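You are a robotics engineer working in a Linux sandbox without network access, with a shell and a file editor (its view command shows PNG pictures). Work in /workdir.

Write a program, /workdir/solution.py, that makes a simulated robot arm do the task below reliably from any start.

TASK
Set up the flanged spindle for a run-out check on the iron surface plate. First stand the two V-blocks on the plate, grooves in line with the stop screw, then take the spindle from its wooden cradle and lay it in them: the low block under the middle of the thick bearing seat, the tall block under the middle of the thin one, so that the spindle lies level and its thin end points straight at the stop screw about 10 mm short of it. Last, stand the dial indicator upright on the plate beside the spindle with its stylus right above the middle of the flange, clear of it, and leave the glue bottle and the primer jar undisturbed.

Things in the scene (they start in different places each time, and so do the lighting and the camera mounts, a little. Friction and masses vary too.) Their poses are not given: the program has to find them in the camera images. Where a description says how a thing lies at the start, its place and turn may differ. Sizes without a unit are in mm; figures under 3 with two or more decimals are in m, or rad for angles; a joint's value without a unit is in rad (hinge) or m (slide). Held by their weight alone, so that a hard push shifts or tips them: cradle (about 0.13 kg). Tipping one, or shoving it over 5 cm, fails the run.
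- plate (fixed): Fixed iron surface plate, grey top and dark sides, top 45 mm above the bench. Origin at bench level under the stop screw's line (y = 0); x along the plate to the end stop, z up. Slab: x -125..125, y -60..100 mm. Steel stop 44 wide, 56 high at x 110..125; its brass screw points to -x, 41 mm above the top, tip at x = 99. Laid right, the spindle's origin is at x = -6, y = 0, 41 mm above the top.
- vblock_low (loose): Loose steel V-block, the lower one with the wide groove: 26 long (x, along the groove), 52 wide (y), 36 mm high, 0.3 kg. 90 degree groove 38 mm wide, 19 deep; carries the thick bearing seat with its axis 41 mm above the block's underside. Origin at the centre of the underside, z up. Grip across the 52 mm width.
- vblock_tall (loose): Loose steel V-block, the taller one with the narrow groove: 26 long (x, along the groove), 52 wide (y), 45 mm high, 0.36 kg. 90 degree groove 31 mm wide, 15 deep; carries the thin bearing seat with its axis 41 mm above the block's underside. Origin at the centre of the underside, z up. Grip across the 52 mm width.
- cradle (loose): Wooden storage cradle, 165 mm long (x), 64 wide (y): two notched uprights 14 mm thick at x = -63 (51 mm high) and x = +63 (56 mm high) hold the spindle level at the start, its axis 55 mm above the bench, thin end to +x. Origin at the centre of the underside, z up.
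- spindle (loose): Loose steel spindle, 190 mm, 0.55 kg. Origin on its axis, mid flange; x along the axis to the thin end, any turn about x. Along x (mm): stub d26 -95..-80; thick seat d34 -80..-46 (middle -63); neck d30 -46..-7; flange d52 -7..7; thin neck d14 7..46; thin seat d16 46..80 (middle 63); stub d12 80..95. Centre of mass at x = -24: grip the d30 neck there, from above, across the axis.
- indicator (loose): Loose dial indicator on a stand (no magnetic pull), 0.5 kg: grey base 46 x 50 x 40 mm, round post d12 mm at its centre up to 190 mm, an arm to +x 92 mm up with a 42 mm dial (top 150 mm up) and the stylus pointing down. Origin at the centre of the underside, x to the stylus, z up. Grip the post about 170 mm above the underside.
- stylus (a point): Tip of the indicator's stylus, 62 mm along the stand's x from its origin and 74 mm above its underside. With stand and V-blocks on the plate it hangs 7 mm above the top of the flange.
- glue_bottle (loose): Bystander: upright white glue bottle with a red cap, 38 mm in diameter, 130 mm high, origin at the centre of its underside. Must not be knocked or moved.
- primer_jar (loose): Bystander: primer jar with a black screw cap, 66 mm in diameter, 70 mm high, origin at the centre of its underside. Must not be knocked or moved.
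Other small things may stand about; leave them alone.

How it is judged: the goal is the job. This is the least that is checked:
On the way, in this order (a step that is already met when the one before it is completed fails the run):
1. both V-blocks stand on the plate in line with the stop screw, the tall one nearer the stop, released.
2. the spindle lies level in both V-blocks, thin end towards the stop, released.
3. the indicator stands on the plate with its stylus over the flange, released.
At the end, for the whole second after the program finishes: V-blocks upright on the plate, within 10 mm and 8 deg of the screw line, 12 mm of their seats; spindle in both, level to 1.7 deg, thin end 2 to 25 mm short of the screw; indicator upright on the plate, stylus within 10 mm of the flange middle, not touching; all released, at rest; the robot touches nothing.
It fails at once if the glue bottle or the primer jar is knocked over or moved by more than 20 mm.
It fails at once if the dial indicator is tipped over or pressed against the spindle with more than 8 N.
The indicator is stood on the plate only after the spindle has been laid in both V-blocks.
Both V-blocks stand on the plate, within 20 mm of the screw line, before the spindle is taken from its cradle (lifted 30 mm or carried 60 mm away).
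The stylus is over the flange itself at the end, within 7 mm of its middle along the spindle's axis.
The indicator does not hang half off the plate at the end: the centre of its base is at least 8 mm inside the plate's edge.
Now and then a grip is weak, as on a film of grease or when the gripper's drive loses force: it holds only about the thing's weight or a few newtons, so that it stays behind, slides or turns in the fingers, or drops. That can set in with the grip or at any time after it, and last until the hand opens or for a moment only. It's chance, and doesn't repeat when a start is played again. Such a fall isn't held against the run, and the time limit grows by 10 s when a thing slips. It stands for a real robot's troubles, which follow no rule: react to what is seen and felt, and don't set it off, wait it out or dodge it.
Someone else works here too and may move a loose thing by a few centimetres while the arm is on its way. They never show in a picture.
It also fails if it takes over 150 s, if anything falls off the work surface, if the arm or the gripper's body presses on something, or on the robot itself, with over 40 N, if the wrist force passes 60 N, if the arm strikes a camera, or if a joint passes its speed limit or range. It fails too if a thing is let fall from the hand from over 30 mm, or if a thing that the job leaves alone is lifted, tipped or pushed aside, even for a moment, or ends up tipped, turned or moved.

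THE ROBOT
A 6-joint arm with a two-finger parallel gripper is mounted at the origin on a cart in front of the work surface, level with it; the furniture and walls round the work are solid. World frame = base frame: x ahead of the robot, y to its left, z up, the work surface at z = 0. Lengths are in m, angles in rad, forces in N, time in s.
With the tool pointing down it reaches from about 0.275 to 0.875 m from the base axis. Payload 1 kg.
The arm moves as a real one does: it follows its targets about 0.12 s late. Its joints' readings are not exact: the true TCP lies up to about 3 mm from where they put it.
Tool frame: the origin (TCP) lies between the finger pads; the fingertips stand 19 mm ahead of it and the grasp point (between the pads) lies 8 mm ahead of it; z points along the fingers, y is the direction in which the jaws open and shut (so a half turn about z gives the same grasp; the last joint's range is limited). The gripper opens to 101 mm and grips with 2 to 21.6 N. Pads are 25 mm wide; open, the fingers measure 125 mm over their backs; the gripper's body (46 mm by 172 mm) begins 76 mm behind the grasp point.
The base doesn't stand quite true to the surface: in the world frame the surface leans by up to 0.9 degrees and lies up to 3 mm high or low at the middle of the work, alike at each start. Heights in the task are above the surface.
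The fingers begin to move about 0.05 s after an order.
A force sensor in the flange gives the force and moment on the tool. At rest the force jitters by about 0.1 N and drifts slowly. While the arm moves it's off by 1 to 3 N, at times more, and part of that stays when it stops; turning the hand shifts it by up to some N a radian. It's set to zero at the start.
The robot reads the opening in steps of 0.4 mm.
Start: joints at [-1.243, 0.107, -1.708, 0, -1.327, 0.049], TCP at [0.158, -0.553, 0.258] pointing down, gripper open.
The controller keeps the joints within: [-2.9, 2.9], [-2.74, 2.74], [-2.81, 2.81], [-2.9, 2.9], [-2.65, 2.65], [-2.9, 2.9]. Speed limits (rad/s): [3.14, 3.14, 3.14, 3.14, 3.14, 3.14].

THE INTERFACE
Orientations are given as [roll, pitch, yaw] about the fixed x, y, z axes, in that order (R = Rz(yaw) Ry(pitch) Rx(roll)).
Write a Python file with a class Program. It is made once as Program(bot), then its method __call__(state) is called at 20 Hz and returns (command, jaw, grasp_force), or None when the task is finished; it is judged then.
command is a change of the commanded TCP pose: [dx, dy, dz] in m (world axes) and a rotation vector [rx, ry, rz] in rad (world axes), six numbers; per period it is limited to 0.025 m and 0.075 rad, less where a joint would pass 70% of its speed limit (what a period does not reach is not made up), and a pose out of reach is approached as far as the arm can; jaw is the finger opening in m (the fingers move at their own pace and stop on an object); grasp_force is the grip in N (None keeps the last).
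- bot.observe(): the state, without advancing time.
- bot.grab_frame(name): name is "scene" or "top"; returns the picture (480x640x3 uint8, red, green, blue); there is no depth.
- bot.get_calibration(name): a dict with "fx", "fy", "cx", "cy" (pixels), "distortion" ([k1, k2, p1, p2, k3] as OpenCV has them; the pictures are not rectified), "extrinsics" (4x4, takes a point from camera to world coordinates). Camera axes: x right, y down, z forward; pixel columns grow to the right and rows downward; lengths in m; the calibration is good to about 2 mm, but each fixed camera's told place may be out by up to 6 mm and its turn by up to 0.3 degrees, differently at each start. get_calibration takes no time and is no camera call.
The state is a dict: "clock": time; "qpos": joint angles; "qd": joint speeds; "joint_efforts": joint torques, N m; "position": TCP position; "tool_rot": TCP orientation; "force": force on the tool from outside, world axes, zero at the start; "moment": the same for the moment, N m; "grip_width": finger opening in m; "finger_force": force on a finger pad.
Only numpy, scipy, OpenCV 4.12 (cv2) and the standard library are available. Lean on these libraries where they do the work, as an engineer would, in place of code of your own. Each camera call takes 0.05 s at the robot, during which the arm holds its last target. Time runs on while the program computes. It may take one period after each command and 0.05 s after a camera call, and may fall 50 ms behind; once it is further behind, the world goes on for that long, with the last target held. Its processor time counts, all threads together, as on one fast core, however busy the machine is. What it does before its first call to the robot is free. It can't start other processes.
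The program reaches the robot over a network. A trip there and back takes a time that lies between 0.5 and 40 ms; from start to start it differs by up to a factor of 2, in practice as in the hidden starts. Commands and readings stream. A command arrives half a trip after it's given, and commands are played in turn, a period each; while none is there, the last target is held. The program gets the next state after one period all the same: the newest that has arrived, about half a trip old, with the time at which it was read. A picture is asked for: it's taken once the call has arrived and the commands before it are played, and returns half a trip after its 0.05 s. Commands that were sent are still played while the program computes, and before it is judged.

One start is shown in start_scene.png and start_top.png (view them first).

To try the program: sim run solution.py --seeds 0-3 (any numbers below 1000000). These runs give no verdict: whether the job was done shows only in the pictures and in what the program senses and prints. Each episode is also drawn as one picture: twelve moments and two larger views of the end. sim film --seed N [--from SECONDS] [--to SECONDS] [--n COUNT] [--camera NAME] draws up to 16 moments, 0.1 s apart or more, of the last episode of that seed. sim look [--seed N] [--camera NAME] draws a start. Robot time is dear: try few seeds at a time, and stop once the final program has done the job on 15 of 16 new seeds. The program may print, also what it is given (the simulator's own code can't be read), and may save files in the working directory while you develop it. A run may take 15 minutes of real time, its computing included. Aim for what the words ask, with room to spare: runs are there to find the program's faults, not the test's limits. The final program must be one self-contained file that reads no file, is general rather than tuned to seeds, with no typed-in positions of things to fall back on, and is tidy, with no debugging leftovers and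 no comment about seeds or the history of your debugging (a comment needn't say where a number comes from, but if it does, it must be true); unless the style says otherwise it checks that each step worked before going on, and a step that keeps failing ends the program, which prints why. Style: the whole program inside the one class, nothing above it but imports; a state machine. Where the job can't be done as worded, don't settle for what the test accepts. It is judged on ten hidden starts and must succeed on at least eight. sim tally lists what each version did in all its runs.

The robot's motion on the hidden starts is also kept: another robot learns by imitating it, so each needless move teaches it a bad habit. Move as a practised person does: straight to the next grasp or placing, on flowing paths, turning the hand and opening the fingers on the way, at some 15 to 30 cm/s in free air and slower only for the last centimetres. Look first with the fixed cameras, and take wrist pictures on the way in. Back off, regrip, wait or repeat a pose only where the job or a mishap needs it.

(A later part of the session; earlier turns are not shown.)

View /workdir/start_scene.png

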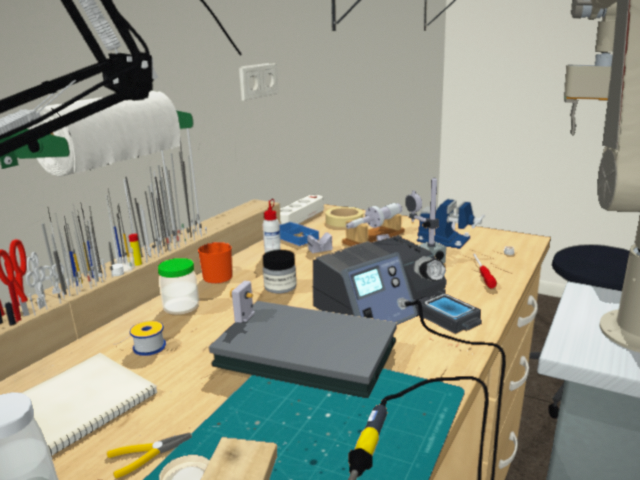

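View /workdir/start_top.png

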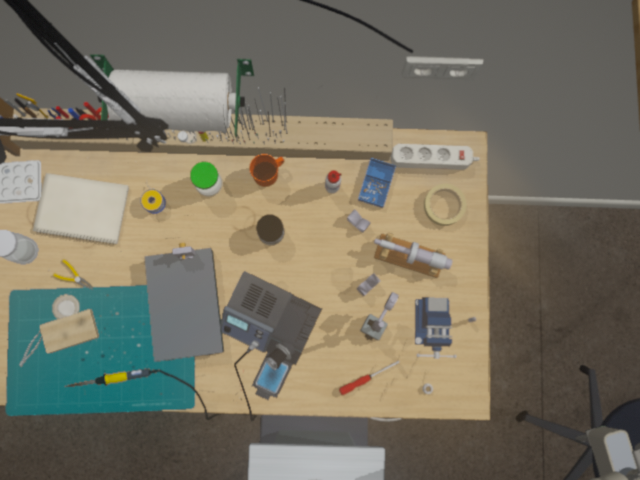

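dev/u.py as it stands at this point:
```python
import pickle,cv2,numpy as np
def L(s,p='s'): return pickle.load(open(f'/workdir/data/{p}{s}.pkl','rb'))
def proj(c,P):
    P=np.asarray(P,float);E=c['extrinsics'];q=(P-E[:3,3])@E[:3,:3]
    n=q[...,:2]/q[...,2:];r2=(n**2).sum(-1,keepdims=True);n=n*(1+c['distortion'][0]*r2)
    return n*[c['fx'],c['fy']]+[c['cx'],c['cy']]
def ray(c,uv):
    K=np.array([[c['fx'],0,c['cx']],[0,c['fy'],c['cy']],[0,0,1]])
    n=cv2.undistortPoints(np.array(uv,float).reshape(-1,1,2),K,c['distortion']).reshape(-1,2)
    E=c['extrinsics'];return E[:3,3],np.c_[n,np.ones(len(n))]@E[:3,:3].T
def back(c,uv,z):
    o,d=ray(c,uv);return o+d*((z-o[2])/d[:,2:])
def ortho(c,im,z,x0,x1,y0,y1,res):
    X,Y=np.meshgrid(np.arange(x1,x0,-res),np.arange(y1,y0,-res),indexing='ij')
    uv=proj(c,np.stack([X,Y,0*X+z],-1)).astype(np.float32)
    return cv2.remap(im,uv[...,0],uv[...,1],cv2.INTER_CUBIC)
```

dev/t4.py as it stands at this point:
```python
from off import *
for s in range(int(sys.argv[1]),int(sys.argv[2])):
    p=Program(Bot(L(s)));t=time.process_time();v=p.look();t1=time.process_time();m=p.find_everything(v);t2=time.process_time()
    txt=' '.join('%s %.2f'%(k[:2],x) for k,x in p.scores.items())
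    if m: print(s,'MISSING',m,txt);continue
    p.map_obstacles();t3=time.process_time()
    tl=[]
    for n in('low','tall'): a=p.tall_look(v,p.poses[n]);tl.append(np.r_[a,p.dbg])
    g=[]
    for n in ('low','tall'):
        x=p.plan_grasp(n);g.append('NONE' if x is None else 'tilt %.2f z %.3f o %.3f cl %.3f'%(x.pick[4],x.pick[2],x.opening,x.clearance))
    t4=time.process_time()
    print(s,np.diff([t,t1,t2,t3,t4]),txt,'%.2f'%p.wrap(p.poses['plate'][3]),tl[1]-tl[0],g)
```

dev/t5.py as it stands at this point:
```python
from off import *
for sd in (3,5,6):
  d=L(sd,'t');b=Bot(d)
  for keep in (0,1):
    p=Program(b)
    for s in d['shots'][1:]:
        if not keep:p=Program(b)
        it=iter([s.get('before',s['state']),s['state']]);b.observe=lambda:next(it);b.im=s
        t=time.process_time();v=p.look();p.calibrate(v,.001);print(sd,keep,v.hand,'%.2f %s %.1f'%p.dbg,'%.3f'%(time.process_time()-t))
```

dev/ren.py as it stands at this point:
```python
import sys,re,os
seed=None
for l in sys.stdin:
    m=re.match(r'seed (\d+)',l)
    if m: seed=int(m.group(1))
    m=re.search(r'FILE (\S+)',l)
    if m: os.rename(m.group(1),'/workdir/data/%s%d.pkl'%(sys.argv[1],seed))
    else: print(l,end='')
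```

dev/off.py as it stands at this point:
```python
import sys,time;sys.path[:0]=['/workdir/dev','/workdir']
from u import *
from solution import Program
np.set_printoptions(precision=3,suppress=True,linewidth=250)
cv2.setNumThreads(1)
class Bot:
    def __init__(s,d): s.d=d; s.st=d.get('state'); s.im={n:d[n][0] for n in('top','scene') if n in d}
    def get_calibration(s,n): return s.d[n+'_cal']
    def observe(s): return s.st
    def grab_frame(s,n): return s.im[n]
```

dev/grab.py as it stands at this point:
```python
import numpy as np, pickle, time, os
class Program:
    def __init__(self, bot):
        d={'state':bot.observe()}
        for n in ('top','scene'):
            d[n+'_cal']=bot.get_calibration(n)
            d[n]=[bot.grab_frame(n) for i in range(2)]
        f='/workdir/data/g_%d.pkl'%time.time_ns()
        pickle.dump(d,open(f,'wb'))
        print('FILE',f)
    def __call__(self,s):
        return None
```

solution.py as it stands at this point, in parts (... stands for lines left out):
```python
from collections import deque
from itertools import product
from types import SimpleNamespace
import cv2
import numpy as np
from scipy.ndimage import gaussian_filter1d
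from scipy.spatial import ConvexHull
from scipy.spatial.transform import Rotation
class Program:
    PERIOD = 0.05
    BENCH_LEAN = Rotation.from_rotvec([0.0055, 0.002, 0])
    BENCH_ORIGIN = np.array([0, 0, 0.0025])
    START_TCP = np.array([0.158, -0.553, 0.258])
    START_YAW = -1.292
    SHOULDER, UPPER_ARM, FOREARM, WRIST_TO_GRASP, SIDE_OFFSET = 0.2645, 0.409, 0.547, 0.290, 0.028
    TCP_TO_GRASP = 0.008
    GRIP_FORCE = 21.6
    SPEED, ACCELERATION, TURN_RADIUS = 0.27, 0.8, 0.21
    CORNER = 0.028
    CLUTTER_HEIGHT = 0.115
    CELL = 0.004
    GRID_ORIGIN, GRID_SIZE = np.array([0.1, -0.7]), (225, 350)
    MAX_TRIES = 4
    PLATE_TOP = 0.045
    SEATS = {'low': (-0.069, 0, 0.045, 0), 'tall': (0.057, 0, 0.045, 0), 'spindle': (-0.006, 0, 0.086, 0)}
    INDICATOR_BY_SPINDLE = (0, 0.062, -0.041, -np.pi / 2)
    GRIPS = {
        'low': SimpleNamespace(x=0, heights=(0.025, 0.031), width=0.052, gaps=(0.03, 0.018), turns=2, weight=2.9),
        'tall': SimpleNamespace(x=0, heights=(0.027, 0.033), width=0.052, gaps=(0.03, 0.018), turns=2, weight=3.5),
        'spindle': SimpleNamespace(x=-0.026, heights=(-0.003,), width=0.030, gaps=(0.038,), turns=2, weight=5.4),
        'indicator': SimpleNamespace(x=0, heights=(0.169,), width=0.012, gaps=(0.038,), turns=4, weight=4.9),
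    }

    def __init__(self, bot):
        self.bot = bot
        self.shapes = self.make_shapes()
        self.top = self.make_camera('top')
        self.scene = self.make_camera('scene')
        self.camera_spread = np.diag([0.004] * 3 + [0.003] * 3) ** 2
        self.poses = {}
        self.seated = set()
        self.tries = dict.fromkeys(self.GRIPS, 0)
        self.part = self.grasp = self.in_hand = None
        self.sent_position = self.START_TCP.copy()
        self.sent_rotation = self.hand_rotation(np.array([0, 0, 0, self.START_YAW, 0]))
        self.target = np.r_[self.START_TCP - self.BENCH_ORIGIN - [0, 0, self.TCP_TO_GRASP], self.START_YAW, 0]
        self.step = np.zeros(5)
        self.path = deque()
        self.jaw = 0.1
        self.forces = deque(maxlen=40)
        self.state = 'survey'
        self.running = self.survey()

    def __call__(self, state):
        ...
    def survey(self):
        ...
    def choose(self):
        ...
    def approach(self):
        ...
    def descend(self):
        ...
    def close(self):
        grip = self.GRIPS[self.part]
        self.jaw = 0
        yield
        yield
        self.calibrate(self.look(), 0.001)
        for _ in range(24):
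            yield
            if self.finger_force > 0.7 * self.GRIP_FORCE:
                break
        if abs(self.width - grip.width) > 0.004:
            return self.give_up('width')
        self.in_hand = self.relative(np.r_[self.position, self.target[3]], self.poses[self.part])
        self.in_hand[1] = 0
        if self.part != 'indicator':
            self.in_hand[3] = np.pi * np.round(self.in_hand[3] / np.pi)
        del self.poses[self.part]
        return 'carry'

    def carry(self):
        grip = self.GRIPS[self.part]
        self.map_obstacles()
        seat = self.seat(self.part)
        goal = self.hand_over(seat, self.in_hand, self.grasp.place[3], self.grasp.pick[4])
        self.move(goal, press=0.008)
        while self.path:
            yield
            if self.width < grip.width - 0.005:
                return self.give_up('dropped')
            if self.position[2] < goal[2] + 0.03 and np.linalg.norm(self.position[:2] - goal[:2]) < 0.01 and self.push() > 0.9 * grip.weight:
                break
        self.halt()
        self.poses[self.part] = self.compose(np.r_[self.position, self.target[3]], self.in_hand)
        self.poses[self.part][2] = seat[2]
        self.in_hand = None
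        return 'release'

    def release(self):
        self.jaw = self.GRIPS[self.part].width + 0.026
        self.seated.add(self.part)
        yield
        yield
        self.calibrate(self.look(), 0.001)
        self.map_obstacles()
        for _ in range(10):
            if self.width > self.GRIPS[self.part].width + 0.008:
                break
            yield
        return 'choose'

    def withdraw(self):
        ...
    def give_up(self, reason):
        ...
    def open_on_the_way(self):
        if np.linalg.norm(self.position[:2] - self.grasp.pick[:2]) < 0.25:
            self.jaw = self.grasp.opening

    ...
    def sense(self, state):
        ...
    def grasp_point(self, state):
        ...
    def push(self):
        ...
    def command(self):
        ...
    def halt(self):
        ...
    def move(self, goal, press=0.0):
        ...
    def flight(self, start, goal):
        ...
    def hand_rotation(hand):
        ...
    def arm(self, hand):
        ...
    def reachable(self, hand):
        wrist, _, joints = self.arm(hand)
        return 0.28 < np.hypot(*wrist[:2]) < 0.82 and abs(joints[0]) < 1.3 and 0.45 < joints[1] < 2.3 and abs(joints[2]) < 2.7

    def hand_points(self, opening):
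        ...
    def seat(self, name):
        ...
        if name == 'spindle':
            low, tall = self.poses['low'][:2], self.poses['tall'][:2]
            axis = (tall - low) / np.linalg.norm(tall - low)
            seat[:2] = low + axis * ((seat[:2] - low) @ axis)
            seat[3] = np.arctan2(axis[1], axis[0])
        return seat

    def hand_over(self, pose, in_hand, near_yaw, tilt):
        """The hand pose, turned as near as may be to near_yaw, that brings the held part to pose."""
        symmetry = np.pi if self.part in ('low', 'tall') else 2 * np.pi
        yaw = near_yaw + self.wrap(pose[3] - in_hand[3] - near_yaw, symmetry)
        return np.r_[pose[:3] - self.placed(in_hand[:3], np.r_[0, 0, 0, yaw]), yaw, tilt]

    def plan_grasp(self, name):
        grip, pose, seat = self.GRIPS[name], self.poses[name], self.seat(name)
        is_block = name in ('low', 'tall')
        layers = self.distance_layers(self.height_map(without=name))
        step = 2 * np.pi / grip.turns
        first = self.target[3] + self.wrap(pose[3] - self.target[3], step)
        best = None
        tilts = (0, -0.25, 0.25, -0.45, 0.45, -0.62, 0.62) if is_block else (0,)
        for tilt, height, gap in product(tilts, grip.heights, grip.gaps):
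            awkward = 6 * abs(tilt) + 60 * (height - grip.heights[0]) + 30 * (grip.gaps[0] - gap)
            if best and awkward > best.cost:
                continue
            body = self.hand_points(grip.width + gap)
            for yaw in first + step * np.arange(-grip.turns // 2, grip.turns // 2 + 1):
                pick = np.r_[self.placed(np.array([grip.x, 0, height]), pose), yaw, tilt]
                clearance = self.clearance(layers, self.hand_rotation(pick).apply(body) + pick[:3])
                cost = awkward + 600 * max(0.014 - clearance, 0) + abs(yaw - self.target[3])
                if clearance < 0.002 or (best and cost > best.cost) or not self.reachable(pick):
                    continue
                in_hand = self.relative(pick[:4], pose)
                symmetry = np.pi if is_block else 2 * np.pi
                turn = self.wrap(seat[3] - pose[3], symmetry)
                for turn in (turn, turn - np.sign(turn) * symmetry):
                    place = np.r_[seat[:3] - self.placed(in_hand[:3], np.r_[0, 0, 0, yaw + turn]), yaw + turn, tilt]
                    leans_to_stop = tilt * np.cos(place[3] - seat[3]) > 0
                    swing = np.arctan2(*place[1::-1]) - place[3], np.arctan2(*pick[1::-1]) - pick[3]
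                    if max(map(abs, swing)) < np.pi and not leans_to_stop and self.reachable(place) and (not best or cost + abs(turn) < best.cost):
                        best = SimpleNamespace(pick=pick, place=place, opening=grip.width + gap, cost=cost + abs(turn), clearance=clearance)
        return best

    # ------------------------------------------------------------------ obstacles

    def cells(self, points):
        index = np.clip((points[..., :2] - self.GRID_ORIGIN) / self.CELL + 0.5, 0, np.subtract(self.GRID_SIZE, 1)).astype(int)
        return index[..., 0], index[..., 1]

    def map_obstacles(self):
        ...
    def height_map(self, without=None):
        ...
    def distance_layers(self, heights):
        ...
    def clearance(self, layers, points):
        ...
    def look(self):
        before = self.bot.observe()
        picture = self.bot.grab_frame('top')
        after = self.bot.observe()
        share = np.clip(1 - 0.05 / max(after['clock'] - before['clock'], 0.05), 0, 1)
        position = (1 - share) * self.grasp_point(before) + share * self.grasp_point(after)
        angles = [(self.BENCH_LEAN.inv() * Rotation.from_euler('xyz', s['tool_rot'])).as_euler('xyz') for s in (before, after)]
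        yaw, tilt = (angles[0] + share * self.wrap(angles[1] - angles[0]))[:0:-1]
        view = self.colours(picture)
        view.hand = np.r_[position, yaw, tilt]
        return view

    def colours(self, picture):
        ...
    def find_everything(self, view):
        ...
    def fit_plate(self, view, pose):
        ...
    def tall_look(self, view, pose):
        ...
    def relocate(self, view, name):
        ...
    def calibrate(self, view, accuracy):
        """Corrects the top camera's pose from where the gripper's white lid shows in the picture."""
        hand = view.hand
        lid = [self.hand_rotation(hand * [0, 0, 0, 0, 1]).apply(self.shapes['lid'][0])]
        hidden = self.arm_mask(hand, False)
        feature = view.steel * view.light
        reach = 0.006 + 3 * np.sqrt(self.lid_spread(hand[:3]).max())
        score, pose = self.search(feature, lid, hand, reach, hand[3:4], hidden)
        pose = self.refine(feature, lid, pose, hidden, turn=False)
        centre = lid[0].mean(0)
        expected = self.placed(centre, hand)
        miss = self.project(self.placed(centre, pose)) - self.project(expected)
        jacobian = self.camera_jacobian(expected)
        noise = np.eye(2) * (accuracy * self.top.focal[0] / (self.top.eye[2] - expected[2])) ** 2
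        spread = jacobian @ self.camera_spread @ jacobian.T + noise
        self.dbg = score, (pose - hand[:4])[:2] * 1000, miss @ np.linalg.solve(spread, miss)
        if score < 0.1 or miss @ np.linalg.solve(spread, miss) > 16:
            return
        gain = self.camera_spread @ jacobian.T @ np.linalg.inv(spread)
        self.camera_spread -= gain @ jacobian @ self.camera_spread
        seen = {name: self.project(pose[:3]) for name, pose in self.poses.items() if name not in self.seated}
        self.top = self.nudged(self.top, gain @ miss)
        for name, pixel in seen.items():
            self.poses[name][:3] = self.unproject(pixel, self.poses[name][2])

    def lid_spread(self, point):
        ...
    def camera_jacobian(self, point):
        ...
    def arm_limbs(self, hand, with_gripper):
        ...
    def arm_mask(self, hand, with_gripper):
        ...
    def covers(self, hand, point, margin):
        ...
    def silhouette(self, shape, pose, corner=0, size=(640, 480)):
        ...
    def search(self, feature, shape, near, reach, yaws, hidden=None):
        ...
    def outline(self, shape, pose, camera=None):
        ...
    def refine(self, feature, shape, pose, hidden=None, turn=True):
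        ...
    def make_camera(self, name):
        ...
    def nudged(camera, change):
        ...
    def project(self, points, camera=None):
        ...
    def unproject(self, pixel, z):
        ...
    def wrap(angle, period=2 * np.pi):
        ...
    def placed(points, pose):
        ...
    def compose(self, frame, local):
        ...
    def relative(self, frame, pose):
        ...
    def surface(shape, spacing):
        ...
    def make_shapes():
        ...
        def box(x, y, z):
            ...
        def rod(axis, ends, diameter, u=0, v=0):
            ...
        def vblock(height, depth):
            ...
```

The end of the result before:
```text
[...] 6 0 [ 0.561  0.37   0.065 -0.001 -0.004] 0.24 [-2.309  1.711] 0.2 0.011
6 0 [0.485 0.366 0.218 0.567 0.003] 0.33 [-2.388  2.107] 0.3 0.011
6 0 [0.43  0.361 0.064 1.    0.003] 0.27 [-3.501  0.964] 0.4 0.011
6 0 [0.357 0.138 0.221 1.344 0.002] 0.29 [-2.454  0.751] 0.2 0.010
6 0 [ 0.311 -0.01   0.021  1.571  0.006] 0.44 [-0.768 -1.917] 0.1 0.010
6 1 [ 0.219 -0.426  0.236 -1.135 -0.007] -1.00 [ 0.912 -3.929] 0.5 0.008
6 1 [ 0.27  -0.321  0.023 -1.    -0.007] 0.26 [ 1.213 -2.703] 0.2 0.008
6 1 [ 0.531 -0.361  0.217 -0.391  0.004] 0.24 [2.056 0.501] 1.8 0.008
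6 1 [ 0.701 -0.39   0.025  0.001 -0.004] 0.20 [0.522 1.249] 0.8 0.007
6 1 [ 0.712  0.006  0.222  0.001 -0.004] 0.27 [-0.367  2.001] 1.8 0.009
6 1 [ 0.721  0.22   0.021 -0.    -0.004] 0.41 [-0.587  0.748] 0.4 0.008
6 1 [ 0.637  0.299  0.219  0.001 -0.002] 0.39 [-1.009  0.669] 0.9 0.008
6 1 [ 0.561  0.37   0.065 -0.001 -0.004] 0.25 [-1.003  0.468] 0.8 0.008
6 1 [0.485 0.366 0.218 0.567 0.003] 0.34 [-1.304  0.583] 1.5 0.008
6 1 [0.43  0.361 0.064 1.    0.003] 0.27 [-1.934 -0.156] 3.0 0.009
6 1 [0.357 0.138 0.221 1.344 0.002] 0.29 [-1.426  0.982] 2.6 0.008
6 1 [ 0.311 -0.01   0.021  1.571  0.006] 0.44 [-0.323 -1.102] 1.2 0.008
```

```bash
cd /workdir; python3 - <<'E'
import sys;sys.path.insert(0,'dev')
from u import *
np.set_printoptions(precision=3,suppress=True)
d=L(3)
def tri(a,b):
    A=np.zeros((3,3));B=np.zeros(3)
    for c,uv in ((d['top_cal'],a),(d['scene_cal'],b)):
        o,r=ray(c,uv);r=r[0]/np.linalg.norm(r[0]);M=np.eye(3)-np.outer(r,r);A+=M;B+=M@o
    return np.linalg.solve(A,B)
print('lamp',tri((153,133),(130,72)),'roll',tri((230,97),(160,122)),tri((110,97),(60,140)))
s=open('solution.py').read()
a=s.index("    def plan_grasp");b=s.index("    # ------------------------------------------------------------------ obstacles")
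s=s[:a]+'''    def grasp_options(self, name):
        """(awkwardness, grasp point and hand yaw in the part's frame, tilt, part's width, jaw opening), easiest first."""
        if name == 'spindle':
            return [(0, (-0.026, 0, -0.003, 0), 0, 0.030, 0.068)]
        if name == 'indicator':
            return [(0, (0, 0, 0.169, yaw), 0, 0.012, 0.05) for yaw in (0, np.pi / 2)]
        extra = 0.003 * (name == 'tall')
        options = []
        for tilt, lift, gap in product((0, -0.25, 0.25, -0.45, 0.45, -0.62, 0.62), (0, 0.006), (0.03, 0.018)):
            awkward = 6 * abs(tilt) + 60 * lift + 30 * (0.03 - gap)
            options.append((awkward, (0, 0, 0.025 + extra + lift, 0), tilt, 0.052, 0.052 + gap))
            if not lift and abs(tilt) < 0.5:
                options.append((awkward + 6, (0, 0, 0.019 + 2 * extra, np.pi / 2), tilt, 0.026, 0.026 + gap))
        return sorted(options)

    def plan_grasp(self, name):
        """The grasp with the best balance of clearance, upright hand and little turning; None if there is none."""
        pose, seat = self.poses[name], self.seat(name)
        symmetry = np.pi if name in self.BLOCKS else 2 * np.pi
        short_turn = self.wrap(seat[3] - pose[3], symmetry)
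        layers = self.distance_layers(self.height_map(without=name))
        best = SimpleNamespace(cost=np.inf)
        for awkward, local, tilt, width, opening in self.grasp_options(name):
            if awkward > best.cost:
                break
            body = self.hand_points(opening)
            for half_turns in (-1, 0, 1):
                pick = np.r_[self.compose(pose, local), tilt]
                pick[3] = self.target[3] + self.wrap(pick[3] - self.target[3], np.pi) + np.pi * half_turns
                clearance = self.clearance(layers, self.hand_rotation(pick).apply(body) + pick[:3])
                pick_cost = awkward + 600 * max(0.014 - clearance, 0) + abs(pick[3] - self.target[3])
                if clearance < 0.003 or pick_cost > best.cost or not self.reachable(pick):
                    continue
                for turn in (short_turn, short_turn - np.copysign(symmetry, short_turn)):
                    place = self.hand_over(seat, self.relative(pick[:4], pose), pick[3] + turn, tilt)
                    if pick_cost + abs(turn) < best.cost and self.reachable(place):
                        best = SimpleNamespace(pick=pick, place=place, width=width, opening=opening, cost=pick_cost + abs(turn), clearance=clearance)
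        return best if best.cost < np.inf else None

'''+s[b:]
a=s.index("    def hand_over");b=s.index("    def grasp_options")
s=s[:a]+'''    def hand_over(self, pose, in_hand, yaw, tilt):
        """The hand pose with this yaw and tilt that brings the held part to pose."""
        return np.r_[pose[:3] - self.placed(in_hand[:3], np.r_[0, 0, 0, yaw]), yaw, tilt]

'''+s[b:]
s=s.replace('''        return 0.28 < np.hypot(*wrist[:2]) < 0.82 and abs(joints[0]) < 1.3 and 0.45 < joints[1] < 2.3 and abs(joints[2]) < 2.7
''','''        unwound = abs(np.arctan2(wrist[1], wrist[0]) - hand[3]) < 3.3
        within_cell = 0.28 < np.hypot(*wrist[:2]) < 0.80
        return unwound and within_cell and abs(joints[0]) < 1.3 and 0.45 < joints[1] < 2.3 and abs(joints[2]) < 2.7
''')
a=s.index("    GRIPS = {");b=s.index("    def __init__")
s=s[:a]+'''    BLOCKS = ('low', 'tall')
    WEIGHTS = {'low': 2.9, 'tall': 3.5, 'spindle': 5.4, 'indicator': 4.9}

'''+s[b:]
s=s.replace("self.GRIPS[self.part].width","self.grasp.width").replace("        grip = self.GRIPS[self.part]\n","").replace("grip.width","self.grasp.width").replace("grip.weight","self.WEIGHTS[self.part]").replace("self.GRIPS","self.WEIGHTS")
s=s.replace("self.in_hand[3] = np.pi * np.round(self.in_hand[3] / np.pi)","self.in_hand[3] -= self.wrap(self.in_hand[3], np.pi / 2)")
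s=s.replace("        goal = self.hand_over(seat, self.in_hand, self.grasp.place[3], self.grasp.pick[4])","""        yaw = self.grasp.place[3] + self.wrap(seat[3] - self.in_hand[3] - self.grasp.place[3], np.pi)
        goal = self.hand_over(seat, self.in_hand, yaw, self.grasp.place[4])""")
s=s.replace("self.jaw = self.grasp.width + 0.026","self.jaw = self.grasp.opening")
s=s.replace('''        angles = [(self.BENCH_LEAN.inv() * Rotation.from_euler('xyz', s['tool_rot'])).as_euler('xyz') for s in (before, after)]
        yaw, tilt = (angles[0] + share * self.wrap(angles[1] - angles[0]))[:0:-1]
        view = self.colours(picture)
''','''        rotation = self.BENCH_LEAN.inv() * Rotation.from_euler('xyz', [before['tool_rot'], after['tool_rot']]).mean([1 - share, share])
        _, tilt, yaw = rotation.as_euler('xyz')
        view = self.colours(picture)
        view.rotation = rotation
''')
s=s.replace('''        hand = view.hand
        lid = [self.hand_rotation(hand * [0, 0, 0, 0, 1]).apply(self.shapes['lid'][0])]
        hidden = self.arm_mask(hand, False)
''','''        hand = np.r_[view.hand[:3], 0]
        lid = [view.rotation.apply(self.shapes['lid'][0])]
        hidden = self.arm_mask(view.hand, False)
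''')
open('solution.py','w').write(s)
E
python3 dev/t4.py 0 24 | cut -d']' -f3-; python3 dev/t5.py | grep '^. 1'
cat > dev/wrap.py <<'E'

import pickle, time
Base = Program
class Rec:
    def __init__(s, bot, own): s.bot, s.own = bot, own
    def get_calibration(s, n): return s.bot.get_calibration(n)
    def observe(s): return s.bot.observe()
    def grab_frame(s, n):
        b = s.bot.observe(); f = s.bot.grab_frame(n); o = s.own
        o.rec['shots'].append(dict(cam=n, im=f, before=b, state=s.bot.observe(), mode=o.state, part=o.part, poses={k: v.copy() for k, v in o.poses.items()}, top=o.top, seated=set(o.seated), in_hand=o.in_hand))
        return f
class Program(Base):
    def __init__(self, bot):
        self.rec = dict(shots=[], log=[], top_cal=bot.get_calibration('top'), scene_cal=bot.get_calibration('scene'))
        np.set_printoptions(precision=4, suppress=True, linewidth=200)
        self.last = None; self.tl=0; self.lines=[]
        Base.__init__(self, Rec(bot, self))
    def calibrate(self, view, *a):
        r = Base.calibrate(self, view, *a); self.lines.append('   cal %s' % (getattr(self,'dbg',None),)); return r
    def __call__(self, s):
        t = time.process_time()
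        try: out = Base.__call__(self, s)
        except Exception:
            import traceback; traceback.print_exc(file=__import__('sys').stdout); out = None
        self.rec['log'].append(dict(s=s, target=self.target.copy(), pos=self.position.copy(), mode=self.state, part=self.part, jaw=self.jaw, cpu=time.process_time() - t))
        if self.state != self.last:
            self.last = self.state
            self.lines.append('%.2f %s %s %s w %.4f ff %.1f F %s' % (s['clock'], self.state, self.part, np.r_[self.position,self.target[3:]], self.width, self.finger_force, s['force'].round(1)))
        if out is None:
            self.rec['lines']=self.lines
            print(' '.join(l.split()[0]+':'+l.split()[1]+'/'+l.split()[2][:2] for l in self.lines if l[0]!=' ' and l.split()[1] not in ('descend','close','release','choose')))
            f = '/workdir/data/g_%d.pkl' % time.time_ns(); pickle.dump(self.rec, open(f, 'wb')); print('FILE', f)
        return out
E
cat > dev/go.sh <<'E'
cd /workdir; cat solution.py dev/wrap.py $2 > dev/run.py; sim run dev/run.py --seeds $1 | python3 dev/ren.py r | tee -a dev/all.log
E
cat > dev/lines.py <<'E'
from u import *
import sys
print('\n'.join(L(sys.argv[1],'r')['lines']))
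E
bash dev/go.sh 0-1; python3 dev/lines.py 1
```

```text
lamp [0.774 0.337 0.429] roll [0.87  0.2   0.333] [0.864 0.435 0.337]
 ['tilt 0.45 z 0.025 o 0.070 cl 0.016', 'tilt 0.00 z 0.028 o 0.082 cl 0.036']
 ['tilt 0.00 z 0.031 o 0.070 cl 0.015', 'tilt 0.00 z 0.028 o 0.082 cl 0.012']
 ['tilt 0.25 z 0.019 o 0.056 cl 0.017', 'tilt 0.00 z 0.028 o 0.070 cl 0.008']
 ['tilt 0.00 z 0.025 o 0.082 cl 0.042', 'tilt -0.25 z 0.028 o 0.082 cl 0.016']
 ['tilt 0.00 z 0.025 o 0.082 cl 0.054', 'tilt -0.45 z 0.028 o 0.082 cl 0.012']
 ['tilt 0.00 z 0.025 o 0.082 cl 0.031', 'tilt 0.00 z 0.025 o 0.056 cl 0.022']
 ['tilt 0.62 z 0.025 o 0.070 cl 0.014', 'tilt 0.00 z 0.028 o 0.082 cl 0.027']
 ['tilt 0.00 z 0.025 o 0.082 cl 0.044', 'tilt 0.00 z 0.028 o 0.070 cl 0.012']
 ['tilt 0.00 z 0.025 o 0.082 cl 0.026', 'tilt 0.00 z 0.028 o 0.082 cl 0.032']
 ['tilt 0.00 z 0.025 o 0.070 cl 0.016', 'tilt -0.45 z 0.028 o 0.082 cl 0.011']
 ['tilt 0.00 z 0.025 o 0.082 cl 0.022', 'tilt 0.00 z 0.028 o 0.082 cl 0.029']
 ['tilt 0.00 z 0.025 o 0.082 cl 0.031', 'tilt 0.00 z 0.028 o 0.082 cl 0.043']
 ['tilt 0.00 z 0.025 o 0.082 cl 0.016', 'tilt -0.62 z 0.028 o 0.070 cl 0.004']
 ['tilt 0.00 z 0.025 o 0.082 cl 0.038', 'tilt 0.00 z 0.028 o 0.082 cl 0.026']
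 ['tilt 0.00 z 0.025 o 0.082 cl 0.020', 'tilt 0.00 z 0.028 o 0.082 cl 0.040']
 ['tilt 0.00 z 0.025 o 0.082 cl 0.040', 'tilt 0.00 z 0.028 o 0.082 cl 0.012']
 ['tilt 0.00 z 0.025 o 0.082 cl 0.016', 'tilt 0.00 z 0.028 o 0.082 cl 0.044']
 ['tilt 0.45 z 0.025 o 0.082 cl 0.009', 'tilt 0.00 z 0.028 o 0.082 cl 0.024']
 ['tilt 0.00 z 0.025 o 0.082 cl 0.025', 'tilt 0.25 z 0.028 o 0.082 cl 0.012']
 ['tilt 0.00 z 0.025 o 0.070 cl 0.021', 'tilt 0.25 z 0.028 o 0.082 cl 0.016']
 ['tilt 0.00 z 0.025 o 0.082 cl 0.022', 'tilt 0.00 z 0.028 o 0.082 cl 0.017']
 ['tilt 0.25 z 0.025 o 0.082 cl 0.025', 'tilt -0.25 z 0.025 o 0.056 cl 0.004']
 ['tilt -0.25 z 0.025 o 0.082 cl 0.023', 'tilt 0.00 z 0.028 o 0.082 cl 0.032']
 ['tilt 0.00 z 0.025 o 0.082 cl 0.034', 'tilt 0.45 z 0.028 o 0.082 cl 0.020']
3 1 [ 0.449 -0.349  0.248 -1.57  -0.015] 0.21 [ 1.615 -3.447] 0.4 0.009
3 1 [ 0.599 -0.099  0.247 -0.8   -0.015] 0.39 [-1.422  0.905] 1.0 0.009
3 1 [ 0.659  0.08   0.146  0.001 -0.012] 0.33 [ 0.084 -0.015] 0.0 0.008
3 1 [ 0.619  0.121  0.146  1.571 -0.004] 0.41 [-4.085  0.016] 9.8 0.008
3 1 [ 0.569  0.35   0.154  0.001 -0.011] 0.42 [0.822 0.765] 0.6 0.008
3 1 [ 0.45   0.35   0.114  0.    -0.012] 0.26 [-0.585  0.25 ] 0.3 0.008
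3 1 [ 0.499  0.401  0.193 -1.569 -0.015] 0.26 [ 0.173 -0.197] 0.0 0.007
5 1 [ 0.219 -0.426  0.236 -1.135 -0.007] 0.19 [-2.365  0.607] 0.2 0.009
5 1 [ 0.27  -0.321  0.023 -1.    -0.007] 0.20 [0.349 1.461] 1.0 0.008
5 1 [ 0.529 -0.36   0.217 -0.397  0.004] 0.19 [ 2.064 -1.543] 3.0 0.008
5 1 [ 0.701 -0.39   0.025  0.001 -0.004] 0.20 [-2.619 -1.057] 3.6 0.008
5 1 [ 0.712  0.008  0.222  0.001 -0.004] 0.27 [-0.055 -0.537] 0.1 0.009
5 1 [ 0.721  0.221  0.022 -0.    -0.004] 0.41 [-1.801  1.819] 3.2 0.008
5 1 [ 0.638  0.299  0.219  0.001 -0.002] 0.38 [-0.96   1.109] 1.3 0.009
5 1 [ 0.561  0.37   0.065 -0.001 -0.004] 0.28 [-1.744  0.756] 2.5 0.010
5 1 [0.485 0.366 0.218 0.567 0.003] 0.32 [0.172 0.63 ] 0.3 0.011
5 1 [0.43  0.361 0.064 1.    0.003] 0.32 [-0.69  -0.094] 0.4 0.009
5 1 [0.358 0.14  0.221 1.34  0.002] 0.32 [-1.075 -0.871] 1.6 0.009
5 1 [ 0.311 -0.01   0.021  1.571  0.006] 0.46 [0.639 0.391] 0.5 0.009
6 1 [ 0.219 -0.426  0.236 -1.135 -0.007] -1.00 [ 1.047 -3.872] 0.5 0.008
6 1 [ 0.27  -0.321  0.023 -1.    -0.007] 0.26 [ 1.005 -2.854] 0.2 0.011
6 1 [ 0.531 -0.361  0.217 -0.391  0.004] 0.23 [2.11  0.225] 1.8 0.009
6 1 [ 0.701 -0.39   0.025  0.001 -0.004] 0.20 [0.772 0.39 ] 0.3 0.012
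6 1 [ 0.712  0.006  0.222  0.001 -0.004] 0.26 [-0.668  1.671] 1.4 0.009
6 1 [ 0.721  0.22   0.021 -0.    -0.004] 0.40 [-1.001  0.736] 0.7 0.012
6 1 [ 0.637  0.299  0.219  0.001 -0.002] 0.39 [-1.248  0.48 ] 1.0 0.009
6 1 [ 0.561  0.37   0.065 -0.001 -0.004] 0.25 [-0.918  0.413] 0.7 0.008
6 1 [0.485 0.366 0.218 0.567 0.003] 0.33 [-1.122  0.619] 1.2 0.009
6 1 [0.43  0.361 0.064 1.    0.003] 0.27 [-1.574  0.143] 2.0 0.008
6 1 [0.357 0.138 0.221 1.344 0.002] 0.29 [-0.777  0.932] 1.3 0.008
6 1 [ 0.311 -0.01   0.021  1.571  0.006] 0.44 [-0.048 -0.523] 0.2 0.008
seed 0: ran (32.54 s, 0.37 s of it while the program computed)
  peaks (forces smoothed over 0.04 s; joint_speed as a share of its limit): {'wrist_N': 9.01, 'joint_speed': 0.33}
  printed:
    0.00:survey/No 0.53:approach/lo 4.87:carry/lo 8.88:approach/ta 11.41:carry/ta 13.93:approach/sp 17.86:carry/sp 22.12:approach/in 25.21:carry/in 30.12:withdraw/in 31.12:finished/in
seed 1: ran (32.02 s, 0.28 s of it while the program computed)
  peaks (forces smoothed over 0.04 s; joint_speed as a share of its limit): {'wrist_N': 9.13, 'joint_speed': 0.3}
  printed:
    0.00:survey/No 0.44:approach/lo 4.48:carry/lo 7.89:approach/ta 11.18:carry/ta 14.39:approach/sp 18.33:carry/sp 22.49:approach/in 25.68:carry/in 29.59:withdraw/in 30.59:finished/in
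seed 0 drawn, picture: /workdir/pics/film_31_0.png
seed 1 drawn, picture: /workdir/pics/film_31_1.png
2 run
0.00 survey None [ 0.1584 -0.5511  0.2449 -1.292   0.    ] w 0.1008 ff 0.0 F [0. 0. 0.]
0.39 choose low [ 0.1584 -0.551   0.2446 -1.2868  0.    ] w 0.1008 ff 0.0 F [ 0.1  0.3 -0.3]
0.44 approach low [ 0.1585 -0.5511  0.2448 -1.2766  0.    ] w 0.1005 ff 0.0 F [-0.1  0.7 -0.1]
   cal (0.14986015856266022, array([-2.4285,  5.8476]), np.float64(1.1478619815146855))
3.22 descend low [ 0.542  -0.1657  0.2126  0.4955  0.    ] w 0.0699 ff 0.0 F [1.7 6.2 1.4]
4.22 close low [ 0.5935 -0.1188  0.0267  0.641   0.    ] w 0.0699 ff 0.0 F [-0.1  5.9 -0.2]
   cal (0.147566020488739, array([-2.2218,  2.9413]), np.float64(2.4492675360794816))
4.48 carry low [ 0.5943 -0.1192  0.0257  0.6405  0.    ] w 0.0519 ff 21.6 F [-0.   5.2  0.7]
7.63 release low [0.4463 0.3363 0.0708 0.2177 0.    ] w 0.0519 ff 21.6 F [0.7 5.2 1.5]
   cal (0.27460458874702454, array([ 0.4585, -0.6597]), np.float64(0.17416189465030024))
7.84 choose tall [0.4451 0.3359 0.0695 0.2179 0.    ] w 0.0666 ff 0.0 F [ 0.4  5.1 -0.1]
7.89 approach tall [0.4458 0.3365 0.07   0.2182 0.    ] w 0.0688 ff 0.0 F [ 1.5  5.2 -0.2]
   cal (0.17334777116775513, array([-2.194 ,  2.6987]), np.float64(2.609241852719703))
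9.82 descend tall [0.6486 0.0656 0.1326 1.0242 0.    ] w 0.0821 ff 0.0 F [0.1 7.7 1.6]
10.87 close tall [ 0.7122 -0.0241  0.0313  1.1635  0.    ] w 0.0821 ff 0.0 F [-2.2  7.2  0.1]
   cal (-0.09701955318450928, array([9.0652, 8.5123]), np.float64(92.1024927497198))
11.18 carry tall [ 0.7127 -0.0247  0.0285  1.163   0.    ] w 0.0526 ff 21.5 F [-1.8  7.  -0.4]
14.13 release tall [0.5696 0.3632 0.0736 0.2188 0.    ] w 0.0526 ff 21.4 F [ 0.5  4.9 -0.6]
   cal (0.3311406373977661, array([4.7124, 0.1329]), np.float64(12.435899922636992))
14.34 choose spindle [0.5689 0.3639 0.0737 0.2189 0.    ] w 0.0681 ff 0.0 F [0.3 5.  0.1]
14.39 approach spindle [0.5694 0.3641 0.074  0.2192 0.    ] w 0.0751 ff 0.0 F [ 1.1  5.2 -0.2]
   cal (0.17068809270858765, array([-4.1269,  5.9998]), np.float64(11.145310898943876))
16.87 descend spindle [ 0.6047 -0.144   0.1796  0.9887  0.    ] w 0.0681 ff 0.0 F [-0.6  7.4 -1.1]
17.92 close spindle [ 0.6153 -0.2813  0.0562  1.1196  0.    ] w 0.0681 ff 0.0 F [-1.3  7.   0. ]
   cal (-0.10615258663892746, array([11.3723, 12.5348]), np.float64(153.17056673730517))
18.33 carry spindle [ 0.6145 -0.2817  0.0522  1.1193  0.    ] w 0.0294 ff 21.6 F [-1.7  6.7  0.1]
22.23 release spindle [0.4798 0.344  0.0835 0.2152 0.    ] w 0.0294 ff 21.6 F [ 0.2  4.2 -0.5]
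   cal (0.2720903754234314, array([-0.9969, -2.9425]), np.float64(6.687113101864392))
22.44 choose indicator [0.4801 0.3443 0.0843 0.2152 0.    ] w 0.0453 ff 0.0 F [0.4 4.6 0.2]
22.49 approach indicator [0.4807 0.3449 0.0845 0.2152 0.    ] w 0.0519 ff 0.0 F [1.5 5.6 0.3]
   cal (0.14310547709465027, array([1.3006, 1.6271]), np.float64(0.9897675096893299))
24.52 descend indicator [ 0.4846 -0.043   0.2247  0.4742  0.    ] w 0.0500 ff 0.0 F [ 1.5  6.1 -1.1]
25.27 close indicator [ 0.4871 -0.1519  0.1719  0.5143  0.    ] w 0.0500 ff 0.0 F [0.7 6.  0.2]
   cal (0.22819605469703674, array([-2.253 ,  0.4431]), np.float64(3.4550323545647124))
25.68 carry indicator [ 0.4872 -0.1531  0.1689  0.5142  0.    ] w 0.0114 ff 21.6 F [0.8 6.  0.1]
29.38 release indicator [0.4932 0.411  0.214  0.2152 0.    ] w 0.0114 ff 21.6 F [0.1 4.8 0.5]
   cal (0.2637838125228882, array([-2.3994,  2.4324]), np.float64(8.389829925708048))
29.59 withdraw indicator [0.4922 0.4101 0.2128 0.2152 0.    ] w 0.0269 ff 0.0 F [ 1.   4.4 -0.3]
30.59 finished indicator [0.4444 0.5054 0.2824 0.2152 0.    ] w 0.0500 ff 0.0 F [ 1.5  4.8 -0.2]
```

View /workdir/pics/film_31_1.png

```bash
cd /workdir; cat > dev/cal.py <<'E'
from off import *
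ch=[]
for sd in sys.argv[1:]:
    d=L(sd,'r');b=Bot(d);p=Program(b);row=[]
    for s in d['shots'][1:]:
        if s['cam']!='top':continue
        it=iter([s['before'],s['state']]);b.observe=lambda:next(it);b.im={'top':s['im']}
        v=p.look()
        X,Y=np.meshgrid(np.arange(-.045,.045,.0007),np.arange(-.11,.11,.0007))
        uv=p.project(np.stack([X,Y,0*X-.155],-1)@v.rotation.as_matrix().T+v.hand[:3]).astype(np.float32)
        im=cv2.remap(s['im'],uv,None,cv2.INTER_CUBIC)[...,::-1].copy()
        f=cv2.remap(np.dstack([v.steel*v.light*200]*3),uv,None,cv2.INTER_LINEAR).clip(0,255).astype(np.uint8)
        f[...,1]|=cv2.remap(p.arm_mask(v.hand,False),uv,None,cv2.INTER_NEAREST)*64
        for i in (im,f):cv2.rectangle(i,(31,34),(97,280),(0,0,255))
        row.append(np.vstack([im,f]))
    ch.append(np.hstack(row))
w=max(c.shape[1] for c in ch)
cv2.imwrite('pics/a.png',np.vstack([np.pad(c,((0,0),(0,w-c.shape[1]),(0,0))) for c in ch]))
E
python3 dev/cal.py 0 1
```

View /workdir/pics/a.png

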